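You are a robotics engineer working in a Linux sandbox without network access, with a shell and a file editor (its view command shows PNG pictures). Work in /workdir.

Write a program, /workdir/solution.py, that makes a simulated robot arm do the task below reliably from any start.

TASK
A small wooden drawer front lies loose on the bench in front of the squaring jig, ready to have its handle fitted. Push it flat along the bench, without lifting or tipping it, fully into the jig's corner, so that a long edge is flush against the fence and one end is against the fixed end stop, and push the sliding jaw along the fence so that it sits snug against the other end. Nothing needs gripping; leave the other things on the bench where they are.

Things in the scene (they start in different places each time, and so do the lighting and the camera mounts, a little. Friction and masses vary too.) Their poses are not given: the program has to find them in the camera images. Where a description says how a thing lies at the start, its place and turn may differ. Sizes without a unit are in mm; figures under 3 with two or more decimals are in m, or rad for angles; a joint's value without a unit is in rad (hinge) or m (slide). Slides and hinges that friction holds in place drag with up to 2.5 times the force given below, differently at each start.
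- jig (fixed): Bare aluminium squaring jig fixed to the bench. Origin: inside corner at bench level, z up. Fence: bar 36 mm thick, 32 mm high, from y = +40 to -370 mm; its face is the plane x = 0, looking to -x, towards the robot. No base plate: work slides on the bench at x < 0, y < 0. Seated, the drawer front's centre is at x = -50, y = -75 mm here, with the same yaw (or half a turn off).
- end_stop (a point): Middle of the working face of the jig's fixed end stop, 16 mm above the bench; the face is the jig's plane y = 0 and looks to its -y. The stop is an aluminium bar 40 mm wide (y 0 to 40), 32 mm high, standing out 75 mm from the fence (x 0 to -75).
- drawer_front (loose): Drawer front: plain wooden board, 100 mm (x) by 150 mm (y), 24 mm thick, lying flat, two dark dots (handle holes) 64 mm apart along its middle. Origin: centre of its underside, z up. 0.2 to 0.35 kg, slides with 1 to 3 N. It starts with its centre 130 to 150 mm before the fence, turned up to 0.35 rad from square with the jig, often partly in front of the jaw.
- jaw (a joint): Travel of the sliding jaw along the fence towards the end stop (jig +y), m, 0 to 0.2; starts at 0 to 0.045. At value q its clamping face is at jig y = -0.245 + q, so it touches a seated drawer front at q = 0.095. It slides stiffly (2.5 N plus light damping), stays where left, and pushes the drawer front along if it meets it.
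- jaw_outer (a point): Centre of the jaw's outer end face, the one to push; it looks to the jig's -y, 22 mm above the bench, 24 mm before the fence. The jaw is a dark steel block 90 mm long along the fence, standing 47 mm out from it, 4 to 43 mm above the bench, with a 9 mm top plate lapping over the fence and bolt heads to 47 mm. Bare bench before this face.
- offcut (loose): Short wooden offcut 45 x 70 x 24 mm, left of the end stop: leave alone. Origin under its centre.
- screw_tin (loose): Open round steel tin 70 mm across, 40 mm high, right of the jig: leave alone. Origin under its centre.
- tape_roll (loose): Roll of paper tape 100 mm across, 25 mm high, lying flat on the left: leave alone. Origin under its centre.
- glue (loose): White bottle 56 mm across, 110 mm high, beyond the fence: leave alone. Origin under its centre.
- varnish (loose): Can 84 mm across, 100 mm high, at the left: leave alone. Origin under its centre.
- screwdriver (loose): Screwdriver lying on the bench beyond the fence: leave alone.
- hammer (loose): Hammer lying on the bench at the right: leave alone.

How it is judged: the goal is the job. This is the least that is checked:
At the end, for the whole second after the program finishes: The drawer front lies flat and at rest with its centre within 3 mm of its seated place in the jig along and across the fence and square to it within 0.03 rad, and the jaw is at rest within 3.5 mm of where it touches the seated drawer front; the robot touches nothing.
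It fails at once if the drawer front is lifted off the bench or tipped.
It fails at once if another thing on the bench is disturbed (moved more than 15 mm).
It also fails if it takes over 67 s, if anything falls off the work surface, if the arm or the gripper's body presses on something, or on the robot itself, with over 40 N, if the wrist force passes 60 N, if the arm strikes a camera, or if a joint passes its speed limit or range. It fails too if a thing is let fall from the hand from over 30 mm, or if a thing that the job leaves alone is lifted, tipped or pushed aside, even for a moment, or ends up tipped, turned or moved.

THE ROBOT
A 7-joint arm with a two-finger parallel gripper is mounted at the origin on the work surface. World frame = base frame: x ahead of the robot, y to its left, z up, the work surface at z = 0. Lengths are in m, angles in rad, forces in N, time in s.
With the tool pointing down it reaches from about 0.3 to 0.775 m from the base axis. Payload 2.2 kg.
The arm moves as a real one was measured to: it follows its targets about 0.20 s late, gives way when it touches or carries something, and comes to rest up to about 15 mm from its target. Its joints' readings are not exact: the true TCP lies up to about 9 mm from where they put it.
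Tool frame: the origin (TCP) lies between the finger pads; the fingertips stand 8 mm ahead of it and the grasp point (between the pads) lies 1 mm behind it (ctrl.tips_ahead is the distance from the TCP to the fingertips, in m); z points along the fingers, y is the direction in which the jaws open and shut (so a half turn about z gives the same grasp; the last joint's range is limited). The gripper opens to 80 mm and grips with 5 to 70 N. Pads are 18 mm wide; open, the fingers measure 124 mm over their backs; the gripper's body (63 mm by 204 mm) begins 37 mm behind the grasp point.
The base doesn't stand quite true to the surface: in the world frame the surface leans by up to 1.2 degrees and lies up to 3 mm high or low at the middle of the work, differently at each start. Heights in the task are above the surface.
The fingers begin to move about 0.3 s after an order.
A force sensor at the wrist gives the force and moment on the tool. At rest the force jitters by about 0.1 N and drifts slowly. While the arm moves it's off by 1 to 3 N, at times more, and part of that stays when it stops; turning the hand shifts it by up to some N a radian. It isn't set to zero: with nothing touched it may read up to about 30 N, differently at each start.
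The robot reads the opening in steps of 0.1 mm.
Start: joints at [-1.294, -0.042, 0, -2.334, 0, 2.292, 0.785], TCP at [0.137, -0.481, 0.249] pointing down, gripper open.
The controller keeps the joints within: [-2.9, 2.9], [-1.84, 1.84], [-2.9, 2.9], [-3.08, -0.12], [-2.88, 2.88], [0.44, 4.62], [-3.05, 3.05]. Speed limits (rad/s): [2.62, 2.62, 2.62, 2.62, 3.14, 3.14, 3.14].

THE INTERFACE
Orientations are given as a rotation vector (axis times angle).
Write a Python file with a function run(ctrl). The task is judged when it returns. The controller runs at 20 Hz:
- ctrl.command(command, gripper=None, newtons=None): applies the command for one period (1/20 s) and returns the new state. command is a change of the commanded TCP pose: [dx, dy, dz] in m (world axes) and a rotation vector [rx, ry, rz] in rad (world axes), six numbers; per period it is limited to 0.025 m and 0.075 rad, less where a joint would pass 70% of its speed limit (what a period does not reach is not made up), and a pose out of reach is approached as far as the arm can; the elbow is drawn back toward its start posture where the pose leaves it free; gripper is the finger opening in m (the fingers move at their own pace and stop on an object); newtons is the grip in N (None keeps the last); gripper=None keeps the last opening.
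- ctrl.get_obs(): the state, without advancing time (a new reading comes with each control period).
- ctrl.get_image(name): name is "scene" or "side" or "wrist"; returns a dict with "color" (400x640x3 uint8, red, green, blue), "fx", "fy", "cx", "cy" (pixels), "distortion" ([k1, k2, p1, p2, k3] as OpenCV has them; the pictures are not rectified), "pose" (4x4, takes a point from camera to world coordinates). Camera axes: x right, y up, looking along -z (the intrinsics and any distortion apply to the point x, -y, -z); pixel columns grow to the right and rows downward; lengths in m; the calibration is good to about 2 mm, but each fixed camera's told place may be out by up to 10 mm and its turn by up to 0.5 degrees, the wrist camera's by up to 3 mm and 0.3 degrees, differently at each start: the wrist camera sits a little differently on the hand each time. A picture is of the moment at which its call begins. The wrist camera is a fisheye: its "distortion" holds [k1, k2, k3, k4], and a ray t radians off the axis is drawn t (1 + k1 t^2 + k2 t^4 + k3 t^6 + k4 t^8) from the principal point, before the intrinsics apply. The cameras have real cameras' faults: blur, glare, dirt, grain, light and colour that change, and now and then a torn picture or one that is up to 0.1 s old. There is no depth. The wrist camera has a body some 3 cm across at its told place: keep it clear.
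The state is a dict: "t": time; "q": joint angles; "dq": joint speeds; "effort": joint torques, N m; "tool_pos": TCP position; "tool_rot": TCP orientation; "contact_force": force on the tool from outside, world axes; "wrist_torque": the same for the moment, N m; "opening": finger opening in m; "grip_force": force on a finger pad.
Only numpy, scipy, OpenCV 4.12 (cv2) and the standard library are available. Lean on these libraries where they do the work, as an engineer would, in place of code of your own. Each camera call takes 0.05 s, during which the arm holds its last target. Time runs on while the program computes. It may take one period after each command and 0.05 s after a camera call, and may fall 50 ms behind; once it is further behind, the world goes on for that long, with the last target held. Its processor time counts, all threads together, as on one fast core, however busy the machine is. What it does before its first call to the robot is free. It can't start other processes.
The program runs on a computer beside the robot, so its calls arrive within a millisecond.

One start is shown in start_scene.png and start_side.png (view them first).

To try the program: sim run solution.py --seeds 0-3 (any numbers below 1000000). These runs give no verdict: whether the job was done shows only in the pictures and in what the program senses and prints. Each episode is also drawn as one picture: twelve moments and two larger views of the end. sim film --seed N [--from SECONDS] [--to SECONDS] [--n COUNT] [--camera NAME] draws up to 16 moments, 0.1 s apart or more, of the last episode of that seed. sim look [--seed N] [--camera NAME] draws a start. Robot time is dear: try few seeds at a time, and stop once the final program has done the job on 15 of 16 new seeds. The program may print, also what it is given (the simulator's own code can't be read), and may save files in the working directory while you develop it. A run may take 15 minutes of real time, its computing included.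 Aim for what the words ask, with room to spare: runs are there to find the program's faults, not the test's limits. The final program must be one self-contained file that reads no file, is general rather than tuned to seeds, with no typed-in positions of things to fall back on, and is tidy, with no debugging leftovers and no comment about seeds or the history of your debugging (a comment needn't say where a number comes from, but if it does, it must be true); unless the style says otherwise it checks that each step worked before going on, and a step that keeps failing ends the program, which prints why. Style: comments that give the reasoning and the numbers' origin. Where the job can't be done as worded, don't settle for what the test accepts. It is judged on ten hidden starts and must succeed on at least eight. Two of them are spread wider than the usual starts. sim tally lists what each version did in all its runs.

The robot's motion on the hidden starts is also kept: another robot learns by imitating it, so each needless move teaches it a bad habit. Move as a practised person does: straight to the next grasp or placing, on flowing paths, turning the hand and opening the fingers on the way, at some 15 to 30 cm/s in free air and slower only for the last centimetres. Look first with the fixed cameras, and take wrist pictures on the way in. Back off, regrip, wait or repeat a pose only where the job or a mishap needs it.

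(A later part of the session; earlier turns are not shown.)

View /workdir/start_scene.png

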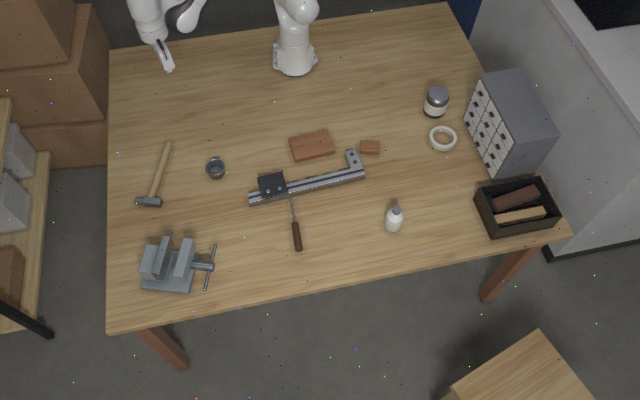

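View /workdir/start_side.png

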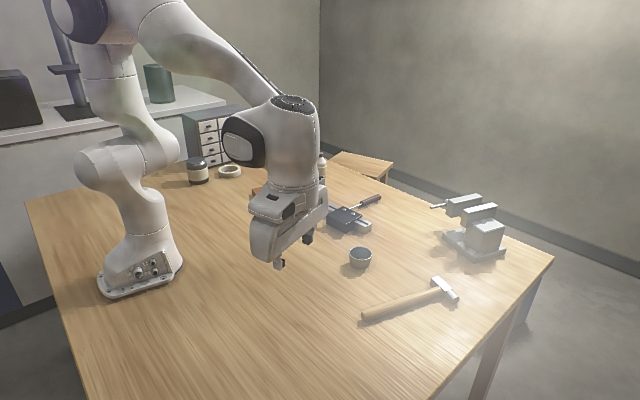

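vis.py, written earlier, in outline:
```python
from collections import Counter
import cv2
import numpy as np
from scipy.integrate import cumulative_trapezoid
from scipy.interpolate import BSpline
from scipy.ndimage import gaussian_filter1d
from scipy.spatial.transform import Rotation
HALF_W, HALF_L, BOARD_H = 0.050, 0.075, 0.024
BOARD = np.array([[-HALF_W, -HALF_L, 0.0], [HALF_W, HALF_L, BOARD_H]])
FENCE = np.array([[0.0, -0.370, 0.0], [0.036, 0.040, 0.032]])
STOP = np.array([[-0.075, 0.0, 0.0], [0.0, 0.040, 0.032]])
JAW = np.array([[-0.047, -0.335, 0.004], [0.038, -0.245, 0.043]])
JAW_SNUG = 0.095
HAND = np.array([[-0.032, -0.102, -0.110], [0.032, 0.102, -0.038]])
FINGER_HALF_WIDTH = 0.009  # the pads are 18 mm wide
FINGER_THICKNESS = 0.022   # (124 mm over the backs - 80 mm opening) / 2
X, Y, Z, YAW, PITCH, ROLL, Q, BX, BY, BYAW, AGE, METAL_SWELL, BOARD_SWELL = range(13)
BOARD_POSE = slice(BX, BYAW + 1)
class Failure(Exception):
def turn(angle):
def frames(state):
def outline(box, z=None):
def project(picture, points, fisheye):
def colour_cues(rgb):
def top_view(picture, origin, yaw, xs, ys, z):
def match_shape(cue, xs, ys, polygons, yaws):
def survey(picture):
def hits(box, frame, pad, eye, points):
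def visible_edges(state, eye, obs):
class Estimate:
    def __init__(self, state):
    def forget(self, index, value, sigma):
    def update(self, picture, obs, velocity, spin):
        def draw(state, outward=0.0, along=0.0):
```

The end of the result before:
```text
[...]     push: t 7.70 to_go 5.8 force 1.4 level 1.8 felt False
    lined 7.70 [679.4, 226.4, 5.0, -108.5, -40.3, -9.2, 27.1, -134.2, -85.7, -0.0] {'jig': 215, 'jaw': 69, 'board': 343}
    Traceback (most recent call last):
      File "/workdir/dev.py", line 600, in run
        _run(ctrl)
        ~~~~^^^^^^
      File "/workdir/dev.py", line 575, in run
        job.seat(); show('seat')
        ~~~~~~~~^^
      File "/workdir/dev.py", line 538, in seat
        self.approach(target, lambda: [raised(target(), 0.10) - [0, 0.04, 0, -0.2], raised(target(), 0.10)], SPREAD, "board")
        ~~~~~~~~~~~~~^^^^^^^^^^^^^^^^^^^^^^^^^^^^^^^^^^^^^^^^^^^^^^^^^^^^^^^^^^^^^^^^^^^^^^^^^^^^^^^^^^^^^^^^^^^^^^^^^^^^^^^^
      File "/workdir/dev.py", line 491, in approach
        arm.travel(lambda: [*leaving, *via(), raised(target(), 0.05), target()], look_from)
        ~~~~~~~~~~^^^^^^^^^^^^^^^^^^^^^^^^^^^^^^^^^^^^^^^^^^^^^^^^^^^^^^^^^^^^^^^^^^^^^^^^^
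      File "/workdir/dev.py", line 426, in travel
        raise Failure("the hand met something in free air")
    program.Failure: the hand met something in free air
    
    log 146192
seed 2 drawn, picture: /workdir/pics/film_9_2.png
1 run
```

```bash
cd /workdir; cat > an.py <<'E'
import pickle,sys
from vis import *
np.set_printoptions(precision=1,suppress=True,linewidth=220)
L=pickle.load(open('d/r_%s.pkl'%sys.argv[1],'rb'))
if 'c' in sys.argv[2]:
  f0=L['cmd'][0][0]['contact_force']
  for o,g,sent,st,y in L['cmd'][::int(sys.argv[3]) if len(sys.argv)>3 else 2]:
    rot,org=frames(st)['jig'];R=Rotation.from_rotvec(o['tool_rot'])
    tip=o['tool_pos']+R.apply([0,0,.008])
    print('%.2f'%o['t'],'P' if y else ' ','goal',(g[:3]-org)@rot*1e3,'%.2f'%(g[3]-st[3]),'tip',(tip-org)@rot*1e3,'rot',(R*Rotation.from_euler('ZX',[g[3],np.pi]).inv()).as_rotvec()*1e2,'corr',(sent-g[:3]-[0,0,.008])@rot*1e3,'F',(o['contact_force']-f0)@rot,'%.0f'%(o['opening']*1e3))
if 'u' in sys.argv[2]:
  for u in L['upd']: print('%.2f'%u['o']['t'],u['s'][:11]*1e3,u['s'][11:],u['r'], u['dbg'] and (u['dbg'][1].sum(),u['dbg'][2].sum()))
if 'i' in sys.argv[2]:
  U=[u for u in L['upd'] if u['dbg']];out=[]
  for k in np.linspace(0,len(U)-1,15).astype(int):
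    u=U[k];t=u['im']['color'][...,::-1];t=np.clip(t*(120/t.mean()),0,255).astype('u1')
    p,ins,ag,*_=u['dbg']
    for a,b,c in zip(p,ins,ag):
        if b: cv2.circle(t,tuple(int(v) for v in a*16),20,(0,255,0) if c else (0,0,255),-1,cv2.LINE_AA,4)
    cv2.putText(t,'%.2f %s'%(u['o']['t'],bool(u['r'])),(250,380),0,.8,(0,255,255),2);out.append(t)
  cv2.imwrite('m.png',np.vstack([np.hstack(out[i:i+3]) for i in range(0,15,3)]))
E
python3 an.py 146192 cui
```

View /workdir/m.png

```text
0.10   goal [-469.1 -766.5  241.5] -1.21 tip [-469.6 -767.2  241.6] rot [-0.1 -0.  -0.4] corr [0. 0. 0.] F [0. 0. 0.] 80
0.20   goal [-466.9 -763.2  241.2] -1.19 tip [-469.5 -767.1  241.6] rot [-0.1 -0.  -2.3] corr [-0. -0. -0.] F [-0.4 -0.1 -0. ] 80
0.30   goal [-463.  -757.1  240.6] -1.15 tip [-468.5 -766.6  241.5] rot [-0.  -0.  -5.6] corr [-0.3 -0.1  0. ] F [-0.6 -0.3  0. ] 80
0.40   goal [-457.3 -748.5  239.8] -1.10 tip [-465.7 -764.5  240.4] rot [ 0.2  0.1 -9. ] corr [0.2 1.9 0. ] F [-1.  -0.4 -0.2] 78
0.50   goal [-449.8 -737.1  238.7] -1.04 tip [-460.6 -759.4  237.9] rot [  0.7   0.3 -11.8] corr [0.4 4.6 0.9] F [-0.4 -1.1  0.1] 70
0.60   goal [-440.5 -723.1  237.3] -0.95 tip [-453.5 -750.3  235. ] rot [  1.4   0.7 -14.1] corr [0.2 7.4 2.9] F [-1.3 -0.4 -0.2] 68
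0.70   goal [-430.8 -708.2  235.8] -0.87 tip [-444.4 -737.3  233.6] rot [  1.8   1.1 -15.2] corr [-0.2  9.7  4.8] F [1.2 0.1 0.6] 68
0.80   goal [-421.  -693.3  234.3] -0.78 tip [-433.9 -721.8  233.8] rot [  1.5   1.2 -15.1] corr [-0.9 11.5  5.6] F [-0.5 -0.4  2.1] 68
0.90   goal [-411.2 -678.4  232.7] -0.69 tip [-423.6 -704.9  234.6] rot [  0.7   1.2 -14.6] corr [-1.9 12.5  5.2] F [ 1.3 -1.4  0.8] 68
1.00   goal [-401.4 -663.5  231.1] -0.60 tip [-414.4 -687.4  234.8] rot [ -0.    1.2 -13.9] corr [-2.6 12.3  4.1] F [0.2 1.  1.7] 68
1.10   goal [-391.6 -648.6  229.5] -0.52 tip [-406.2 -670.6  233.8] rot [ -0.5   1.2 -13.4] corr [-2.4 11.5  3.1] F [ 0.3 -0.   0.9] 68
1.20   goal [-381.7 -633.6  227.8] -0.43 tip [-397.9 -654.8  231.8] rot [ -0.6   1.  -13.3] corr [-1.4 10.6  2.5] F [-1.4 -0.1 -0.1] 68
1.30   goal [-371.9 -618.7  226.1] -0.34 tip [-388.8 -639.9  229.4] rot [ -0.5   0.6 -13.3] corr [-0.3 10.   2.5] F [ 0.2 -1.7 -0.4] 68
1.40   goal [-362.1 -603.7  224.3] -0.26 tip [-378.7 -625.4  227.1] rot [ -0.4   0.4 -13.2] corr [0.4 9.8 2.6] F [ 1.1 -1.4 -1.9] 68
1.50   goal [-352.3 -588.7  222.5] -0.17 tip [-368.  -610.7  225.2] rot [ -0.4   0.3 -13.2] corr [0.6 9.8 2.8] F [ 0.9 -0.7 -1.1] 68
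1.60   goal [-342.4 -573.6  220.6] -0.08 tip [-357.2 -595.8  223.5] rot [ -0.4   0.3 -13.1] corr [0.3 9.8 2.8] F [ 0.2  1.6 -0.4] 68
1.70   goal [-332.6 -558.6  218.7] 0.00 tip [-346.9 -580.5  221.8] rot [ -0.4   0.2 -13. ] corr [-0.1  9.6  2.7] F [ 0.4 -0.4 -0.9] 68
1.80   goal [-322.7 -543.5  216.7] 0.09 tip [-337.2 -565.3  220.1] rot [ -0.4   0.1 -12.9] corr [-0.3  9.3  2.5] F [-0.5  0.5 -0.3] 68
1.90   goal [-312.9 -528.4  214.6] 0.17 tip [-327.8 -550.2  218.3] rot [ -0.5   0.  -12.9] corr [-0.2  9.   2.3] F [-0.9 -0.3  2.4] 68
2.00   goal [-303.  -513.3  212.4] 0.26 tip [-318.4 -535.1  216.4] rot [ -0.5  -0.1 -12.9] corr [0.1 8.7 2. ] F [-2.2  1.6 -0.3] 68
2.10   goal [-293.1 -498.1  210.1] 0.35 tip [-309.1 -520.   214.7] rot [ -0.6  -0.2 -12.9] corr [0.6 8.5 1.7] F [ 0.4  0.6 -0.8] 68
2.20   goal [-283.2 -482.9  207.7] 0.43 tip [-299.8 -504.6  213.6] rot [ -0.8  -0.4 -12.8] corr [1.2 8.1 0.8] F [-0.7  1.8 -1. ] 68
2.30   goal [-273.3 -467.7  205.2] 0.52 tip [-290.7 -489.   212.9] rot [ -1.   -0.6 -12.8] corr [ 2.2  7.6 -0.7] F [1.  0.5 0.2] 68
2.45   goal [-259.3 -440.3  202.4] 0.64 tip [-278.2 -461.4  211.1] rot [ -1.2  -0.9 -12.8] corr [ 3.7  6.9 -2.9] F [-0.6  0.8  0.1] 68
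2.55   goal [-248.9 -425.2  199.6] 0.73 tip [-272.1 -441.9  208.8] rot [ -1.2  -0.9 -14.6] corr [ 6.1  6.8 -3.8] F [-1.9 -0.3  1.2] 68
2.70   goal [-233.9 -402.5  194.8] 0.86 tip [-258.3 -417.6  203. ] rot [ -0.9  -1.1 -13.4] corr [ 9.8  5.7 -3.8] F [-0.9  0.7 -0.3] 68
2.80   goal [-223.6 -387.7  191. ] 0.94 tip [-248.1 -404.3  199.8] rot [ -0.4  -1.1 -13.9] corr [12.6  3.6 -4.6] F [-1.9 -0.1 -2. ] 68
2.95   goal [-209.1 -364.1  182.9] 1.07 tip [-229.2 -383.8  193. ] rot [  0.6  -1.2 -12.8] corr [13.2  4.1 -5.7] F [-0.2  0.2  0.6] 68
3.05   goal [-199.4 -348.8  178.2] 1.14 tip [-218.7 -369.6  186.3] rot [  1.2  -1.  -13.5] corr [13.2  4.2 -6.8] F [-0.3 -1.8  0.6] 68
3.20   goal [-184.3 -325.6  169.4] 1.26 tip [-202.  -346.9  177.6] rot [  1.   -0.5 -11.8] corr [13.   4.7 -6.5] F [-0.9  0.1  0.7] 68
3.30   goal [-174.2 -309.7  161.1] 1.33 tip [-192.5 -332.5  172.4] rot [  0.8  -0.2 -11.5] corr [13.6  4.  -5.8] F [-0.3 -1.6  0.6] 68
3.45   goal [-160.7 -288.   140. ] 1.40 tip [-176.1 -310.3  164.7] rot [ 0.2 -0.4 -6.9] corr [14.1  4.4 -7.2] F [-0.6  2.   0.8] 68
3.55   goal [-156.5 -278.2  118.5] 1.41 tip [-166.7 -297.5  157.1] rot [-0.  -0.5 -1.9] corr [ 14.6   4.9 -10.1] F [0.4 0.9 1.5] 68
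3.70   goal [-153.  -270.5   87.8] 1.42 tip [-155.1 -277.7  132.2] rot [ 0.1 -0.8  4.2] corr [ 13.6   5.  -16.3] F [ 0.3 -0.2  1.2] 68
3.80   goal [-152.1 -268.3   69.8] 1.42 tip [-151.9 -269.   109.8] rot [ 0.6 -0.3  5.3] corr [ 12.3   2.9 -21.1] F [-0.2  2.3  2.5] 68
3.95   goal [-151.1 -266.9   46.5] 1.42 tip [-149.9 -264.9   70.9] rot [0.8 0.3 3.2] corr [ 11.4   0.9 -19.6] F [0.7 1.3 0.1] 68
4.05   goal [-151.2 -266.7   34.5] 1.42 tip [-149.8 -265.2   48.8] rot [0.9 0.9 2.4] corr [ 11.4   0.7 -15.6] F [ 1.7 -0.3 -1.8] 68
4.20   goal [-150.9 -267.1   20.4] 1.42 tip [-148.4 -266.9   26.1] rot [0.7 0.8 1.5] corr [ 10.7   1.4 -10.8] F [-1.1  0.6 -0.2] 68
4.30   goal [-151.2 -266.9   14.6] 1.42 tip [-147.1 -267.3   17.9] rot [0.6 0.7 1.4] corr [ 9.5  1.5 -8.3] F [ 0.1  0.6 -0.3] 68
4.45   goal [-151.1 -267.3   11.5] 1.42 tip [-146.7 -266.7    9.9] rot [0.3 0.3 1. ] corr [ 7.9  1.1 -8.2] F [-0.7  1.1  0.1] 68
4.55   goal [-151.2 -267.2   11.7] 1.42 tip [-146.9 -266.6    6.4] rot [0.1 0.3 1.1] corr [ 6.7  0.6 -7.5] F [-0.8  0.7  0.1] 68
4.70   goal [-151.2 -267.2   11.8] 1.43 tip [-146.8 -266.7    5. ] rot [-0.2  0.3  1. ] corr [ 5.7  0.1 -4.9] F [-0.6  0.2  0.7] 68
4.80   goal [-151.2 -267.2   11.9] 1.43 tip [-146.5 -267.1    4.8] rot [-0.2  0.2  1. ] corr [ 4.1  0.2 -2.6] F [-0.4  0.5  0.3] 68
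4.95   goal [-151.  -267.2   11.5] 1.43 tip [-146.  -267.5    4.2] rot [-0.3  0.2  0.9] corr [ 2.5  0.5 -0.4] F [-0.5  0.5  0.2] 68
5.05   goal [-150.9 -267.3   11.7] 1.43 tip [-145.6 -267.6    3.6] rot [-0.3  0.1  0.9] corr [1.  0.6 1.9] F [-0.8  0.4  0.2] 68
5.20   goal [-150.8 -267.3   11.8] 1.43 tip [-144.9 -267.4    4.8] rot [-0.4 -0.1  0.9] corr [-0.9  0.5  3.9] F [-0.5  0.4 -0.3] 68
5.30   goal [-150.7 -267.3   11.9] 1.43 tip [-145.  -267.3    6.3] rot [-0.5 -0.3  0.9] corr [-2.7  0.5  5.3] F [-0.8  0.6 -0.2] 68
5.45   goal [-150.7 -267.3   11.9] 1.43 tip [-146.9 -267.3    8.7] rot [-0.4 -0.3  0.5] corr [-3.6  0.4  5.5] F [-0.9  0.2  0.1] 68
5.55   goal [-150.6 -267.3   12. ] 1.43 tip [-148.1 -267.4   10. ] rot [-0.4 -0.3  0.2] corr [-3.9  0.4  5.6] F [-1.1  0.3  0.3] 68
5.70 P goal [-150.4 -266.3   11.9] 1.43 tip [-149.2 -267.2   10.9] rot [-0.3 -0.3 -0.2] corr [-3.8  0.4  5.5] F [-0.5  0.3  0.4] 68
5.80 P goal [-149.6 -261.1   11.9] 1.43 tip [-149.5 -266.9   11.1] rot [-0.3 -0.2 -0.4] corr [-3.9  0.4  5.6] F [-0.6  0.   0.3] 68
5.90 P goal [-148.7 -255.2   11.9] 1.43 tip [-149.6 -265.2   11.1] rot [-0.2 -0.2 -0.3] corr [-4.   0.4  5.8] F [-0.4 -0.5  0.3] 68
6.00 P goal [-146.9 -250.7   11.9] 1.44 tip [-149.9 -260.9   11.1] rot [-0.1 -0.2 -1.3] corr [-3.5  0.4  6.1] F [-0.8 -0.2 -0.1] 68
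6.10 P goal [-144.7 -246.6   11.9] 1.46 tip [-150.2 -255.    11.3] rot [ 0.  -0.2 -2.4] corr [-2.6  0.4  6.3] F [-1.1  0.5 -0.2] 68
6.20 P goal [-142.7 -242.6   11.9] 1.48 tip [-150.2 -249.7   11.8] rot [ 0.  -0.4 -3.3] corr [-0.7  0.4  6.2] F [-0.3  0.3 -0.7] 68
6.30 P goal [-140.7 -238.4   11.9] 1.50 tip [-148.6 -245.6   12.7] rot [-0.  -0.7 -4.5] corr [1.4 0.4 5.9] F [-0.2 -0.5 -0.6] 68
6.40 P goal [-138.8 -234.3   11.9] 1.52 tip [-146.  -241.9   14.2] rot [-0.1 -1.  -5.1] corr [2.8 0.4 4.9] F [-1.6 -0.7 -0.8] 68
6.50 P goal [-137.  -230.1   11.9] 1.54 tip [-143.1 -238.7   16. ] rot [-0.2 -1.  -4.9] corr [3.6 0.4 3.2] F [-0.8 -0.8 -0.4] 68
6.60 P goal [-135.3 -225.9   11.9] 1.56 tip [-140.1 -235.5   17.6] rot [-0.4 -0.8 -4.4] corr [4.  0.4 0.9] F [-1.1 -1.4 -0.6] 68
6.70 P goal [-134.  -221.    11.9] 1.57 tip [-137.5 -232.2   17.8] rot [-0.4 -0.6 -3.4] corr [ 4.1  0.4 -1.3] F [-0.5 -0.3  0.4] 68
6.80 P goal [-134.1 -215.    11.9] 1.57 tip [-134.9 -228.8   17.2] rot [-0.4 -0.6 -1.3] corr [ 4.   0.4 -2.9] F [ 0.5 -0.4  1.2] 68
6.90 P goal [-134.1 -209.    11.9] 1.57 tip [-133.4 -224.7   15.9] rot [-0.4 -0.6 -0.2] corr [ 3.6  0.4 -3.9] F [-0.7 -1.4  2. ] 68
7.00 P goal [-134.1 -203.    11.9] 1.57 tip [-132.7 -219.5   14.3] rot [-0.4 -0.5  0.8] corr [ 2.8  0.4 -4.2] F [ 0.3 -1.3  1.6] 68
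7.10 P goal [-134.1 -197.    11.9] 1.57 tip [-132.7 -213.5   12.9] rot [-0.2 -0.4  1.5] corr [ 2.2  0.4 -4. ] F [-0.4 -0.9  2. ] 68
7.20 P goal [-134.1 -191.    11.9] 1.57 tip [-133.2 -207.    12.2] rot [ 0.1 -0.2  1.9] corr [ 2.   0.4 -3.7] F [-0.4 -1.2  1.6] 68
7.30 P goal [-134.1 -185.    11.9] 1.57 tip [-133.6 -200.5   12.1] rot [ 0.3 -0.1  2.1] corr [ 2.   0.4 -3.6] F [-0.2 -1.2  2.1] 68
7.40 P goal [-134.1 -179.    11.9] 1.57 tip [-134.1 -193.9   12.2] rot [ 0.5 -0.   1.7] corr [ 2.1  0.4 -3.7] F [-0.9 -0.8  0.9] 68
7.50 P goal [-134.1 -173.    11.9] 1.57 tip [-134.4 -187.6   12.4] rot [0.4 0.  1.2] corr [ 2.4  0.4 -3.9] F [-0.4 -0.9  1.2] 68
7.60 P goal [-134.1 -167.    12. ] 1.57 tip [-134.4 -181.5   12.5] rot [0.2 0.  0.8] corr [ 2.5  0.4 -4.1] F [-0.2 -1.3  2.2] 68
7.70 P goal [-134.1 -161.    12. ] 1.57 tip [-134.3 -175.5   12.7] rot [0.1 0.  0.6] corr [ 2.6  0.4 -4.3] F [-0.7 -0.8  1.2] 68
7.85   goal [-134.3 -168.8   11.9] 1.57 tip [-134.2 -166.7   12.5] rot [ 0.1 -0.   0.4] corr [ 2.5  4.9 -4.6] F [-1.4 -1.7  1.4] 68
7.95   goal [-134.4 -178.9   12.4] 1.57 tip [-134.4 -163.    11.8] rot [ 0.1 -0.   0.4] corr [ 2.4  4.4 -4.8] F [-0.9  0.1  1.3] 68
8.10   goal [-134.4 -194.1   27.6] 1.57 tip [-133.8 -169.2   10.3] rot [-0.3  0.1 -0.7] corr [ 2.3 -2.1 -3.9] F [0.1 0.6 1.8] 68
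8.20   goal [-136.4 -193.6   46.9] 1.53 tip [-131.7 -178.9   10.3] rot [-0.7  0.2  2.2] corr [ 1.2 -7.3 -1.9] F [-0.8  0.5 -0.4] 68
8.35   goal [-144.3 -186.9   65.9] 1.38 tip [-126.9 -195.7   22.8] rot [-0.4  0.7 13.9] corr [-2.7 -5.5 11.7] F [-0.5 -0.1 -0.7] 68
8.45   goal [-150.3 -180.7   72.8] 1.27 tip [-126.1 -200.3   40. ] rot [ 0.   0.6 21.1] corr [-9.2  1.3 20.5] F [ 1.9 -2.7 -1.5] 68
8.60   goal [-159.5 -171.3   79.9] 1.10 tip [-135.8 -188.    71.7] rot [ 0.3  0.2 23.1] corr [-15.7   6.1  16.8] F [ 1.3 -0.4 -0.9] 68
8.70   goal [-165.5 -164.7   83.5] 0.98 tip [-147.9 -172.7   86.7] rot [ 0.2 -0.3 25.5] corr [-17.6   3.8   9.7] F [0.8 0.7 1.2] 68
8.85   goal [-174.5 -154.7   88.1] 0.81 tip [-170.2 -156.6   91.7] rot [-0.1  0.7 24.6] corr [-12.7  -2.8   4.3] F [-2.2  0.8  1.4] 68
8.95   goal [-180.2 -147.8   90.6] 0.69 tip [-180.4 -153.9   89.5] rot [-0.2  2.  25.8] corr [-7.2 -4.4  4.6] F [-2.6  0.6 -0.6] 68
9.10   goal [-188.4 -137.2   93.7] 0.52 tip [-183.6 -153.4   88.4] rot [-0.4  2.1 23.7] corr [-5.6  0.   7.8] F [-0.7 -0.7  0. ] 68
9.20   goal [-193.8 -129.3   95.7] 0.41 tip [-183.9 -149.4   90.1] rot [-0.5  1.7 24.8] corr [-7.7  4.4  9.1] F [ 1.3  0.2 -2.2] 68
9.35   goal [-200.8 -115.6   98. ] 0.23 tip [-190.4 -132.    95.2] rot [-0.5  0.8 22.7] corr [-10.5   5.4   9. ] F [1.3 1.  1.6] 68
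9.45   goal [-204.3 -104.8   97.8] 0.13 tip [-197.6 -118.6   98.3] rot [-0.4  0.4 22.8] corr [-10.5   3.    8.2] F [0.8 1.1 0.8] 68
9.60   goal [-205.7  -88.4   83.7] 0.03 tip [-208.1 -102.3  100.4] rot [-0.2  0.2 14.1] corr [-7.7  0.6  6.9] F [ 0.4 -1.2 -0.6] 68
9.70   goal [-205.6  -84.8   67. ] 0.01 tip [-211.8  -94.6   99.4] rot [ 0.1 -0.1  6. ] corr [-5.1  1.4  4.7] F [ 1.2 -0.9  1.3] 68
9.85   goal [-205.2  -83.8   44.3] 0.00 tip [-214.1  -87.4   87.2] rot [ 0.6 -0.9 -1.2] corr [-1.4  3.4 -6.5] F [0.1 1.2 0.6] 68
9.95   goal [-205.1  -83.6   32.7] 0.00 tip [-214.8  -87.7   71.2] rot [ 0.5 -0.7 -2.4] corr [  2.3   4.3 -14. ] F [-0.4 -0.7  0.8] 68
10.10   goal [-204.8  -83.7   19. ] 0.00 tip [-212.6  -87.4   40.4] rot [-0.3 -0.2 -2.3] corr [  4.8   5.8 -15. ] F [ 0.7 -0.6 -0.6] 68
10.20   goal [-204.9  -83.4   13.7] 0.00 tip [-210.2  -85.9   22.2] rot [-0.7  0.3 -2. ] corr [  6.1   6.3 -11.8] F [-0.7 -1.  -0.5] 68
10.35   goal [-204.5  -83.3   11.8] 0.00 tip [-206.7  -83.1    5.7] rot [-0.6  0.5 -1.8] corr [ 5.9  5.2 -6. ] F [-10.2  -8.5  32.4] 68
2.35 [ 666.2  230.    -3.6  -74.8   -1.4    2.1   28.  -131.6 -171.  -159.9  -17. ] [0.  0.1] {'jig': 0, 'jaw': 0, 'board': 29} (np.int64(29), np.int64(29))
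2.60 [ 667.5  228.7   -4.1  -74.9   -1.1    2.4   28.  -131.5 -171.1 -164.5  -11.3] [ 0.  -0.1] {'jig': 0, 'jaw': 0, 'board': 18} (np.int64(18), np.int64(18))
2.85 [ 671.1  222.9    0.2  -73.1   -4.1   -6.    30.1 -133.6 -170.  -167.1   -0.8] [ 0.5 -0.5] {'jig': 14, 'jaw': 1, 'board': 19} (np.int64(36), np.int64(34))
3.10 [ 672.7  222.9   -0.2  -74.3   -6.6   -6.2   30.  -134.1 -169.4 -165.1   -2. ] [ 0.4 -0.6] {'jig': 17, 'jaw': 13, 'board': 25} (np.int64(61), np.int64(55))
3.35 [ 677.4  225.5    0.9  -82.3  -20.5   -3.5   29.  -136.  -169.1 -156.2  -10.2] [ 0.2 -1.1] {'jig': 28, 'jaw': 19, 'board': 29} (np.int64(85), np.int64(76))
3.60 [ 681.1  224.1    2.   -93.7  -30.4   -0.1   28.6 -136.8 -169.6 -150.2   -9.3] [ 0.1 -0.8] {'jig': 43, 'jaw': 17, 'board': 37} (np.int64(108), np.int64(97))
3.85 [ 681.1  222.8    2.4 -100.5  -34.    -1.7   28.2 -136.9 -169.7 -148.6   -2.7] [ 0.6 -0.3] {'jig': 24, 'jaw': 13, 'board': 38} (np.int64(89), np.int64(75))
4.10 [ 680.6  224.1    1.  -104.2  -35.4   -5.6   27.9 -137.3 -169.8 -146.8  -14.1] [ 1.2 -0.4] {'jig': 14, 'jaw': 5, 'board': 30} (np.int64(69), np.int64(49))
4.35 [ 680.3  225.6    2.8 -107.1  -36.1   -7.9   27.5 -137.  -170.2 -145.4  -23. ] [ 2.1 -0.1] {'jig': 13, 'jaw': 1, 'board': 27} (np.int64(61), np.int64(41))
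4.60 [ 680.3  225.6    2.8 -107.1  -36.1   -7.9   27.5 -137.  -170.2 -145.4    0. ] [0. 0.] {} (np.int64(55), np.int64(30))
4.85 [ 679.4  226.     4.9 -107.3  -37.6   -7.7   27.4 -136.6 -170.3 -145.2   -1.8] [2.9 0. ] {'jig': 13, 'jaw': 0, 'board': 19} (np.int64(55), np.int64(32))
5.10 [ 679.4  226.2    5.1 -107.7  -38.7   -8.    27.3 -136.5 -170.3 -145.     5.8] [ 2.9 -0. ] {'jig': 15, 'jaw': 0, 'board': 22} (np.int64(55), np.int64(37))
5.35 [ 679.4  226.4    5.1 -108.1  -39.6   -8.5   27.2 -136.4 -170.3 -144.4    1.1] [ 2.3 -0.1] {'jig': 16, 'jaw': 0, 'board': 22} (np.int64(57), np.int64(38))
5.60 [ 679.4  226.4    5.  -108.5  -40.3   -9.2   27.1 -136.4 -170.4 -143.7   -0.5] [ 2.3 -0.1] {'jig': 18, 'jaw': 0, 'board': 28} (np.int64(59), np.int64(46))
7.75 [ 679.8  226.2    6.6 -107.5  -40.2   -6.4   27.3 -134.1  -85.7    2.6    1.2] [ 1.8 -0. ] {'jig': 21, 'jaw': 0, 'board': 16} (np.int64(58), np.int64(37))
8.00 [ 679.7  226.2    6.9 -106.7  -40.6   -4.4   27.4 -133.9  -85.7    0.9   -3.1] [ 1.8 -0.1] {'jig': 21, 'jaw': 0, 'board': 20} (np.int64(58), np.int64(41))
8.25 [ 680.1  227.1    7.1 -107.1  -41.    -3.8   27.2 -134.   -82.7    3.8   -3.8] [ 1.7 -0.3] {'jig': 15, 'jaw': 0, 'board': 27} (np.int64(67), np.int64(42))
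8.50 [ 680.7  226.8    7.1 -107.8  -41.3   -2.7   27.2 -133.9  -83.     4.5    0.2] [ 1.3 -0.1] {'jig': 19, 'jaw': 0, 'board': 25} (np.int64(71), np.int64(44))
8.75 [ 680.9  226.4    7.  -107.9  -42.1   -0.8   27.2 -133.2  -83.     4.6    5.7] [0.4 0.4] {'jig': 36, 'jaw': 5, 'board': 35} (np.int64(94), np.int64(76))
9.00 [ 680.1  227.1    7.6 -109.3  -41.2    1.7   27.3 -133.   -82.9    3.7    5.6] [0.4 0.4] {'jig': 25, 'jaw': 11, 'board': 33} (np.int64(92), np.int64(69))
9.25 [ 678.9  228.1    8.3 -108.9  -41.4    6.8   27.3 -132.7  -83.     2.5    6.7] [-0.2  0.7] {'jig': 21, 'jaw': 16, 'board': 43} (np.int64(100), np.int64(80))
9.50 [ 678.5  228.8    8.8 -108.3  -40.5    9.5   27.2 -132.5  -83.     2.1   10.6] [-0.4  0.8] {'jig': 11, 'jaw': 18, 'board': 34} (np.int64(94), np.int64(63))
9.75 [ 677.3  230.3    9.4 -108.7  -39.9   12.2   27.1 -132.   -83.4    1.6    9.4] [0.2 0.6] {'jig': 18, 'jaw': 15, 'board': 41} (np.int64(95), np.int64(74))
10.00 [ 676.1  230.7    9.6 -109.6  -37.2   14.7   27.3 -132.   -83.     1.     6.5] [0.2 1.1] {'jig': 10, 'jaw': 8, 'board': 41} (np.int64(75), np.int64(59))
10.25 [ 674.5  231.6    9.5 -108.1  -34.7   14.9   27.5 -132.   -82.7    1.    -0.8] [-0.5  0.6] {'jig': 5, 'jaw': 3, 'board': 36} (np.int64(58), np.int64(44))
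```

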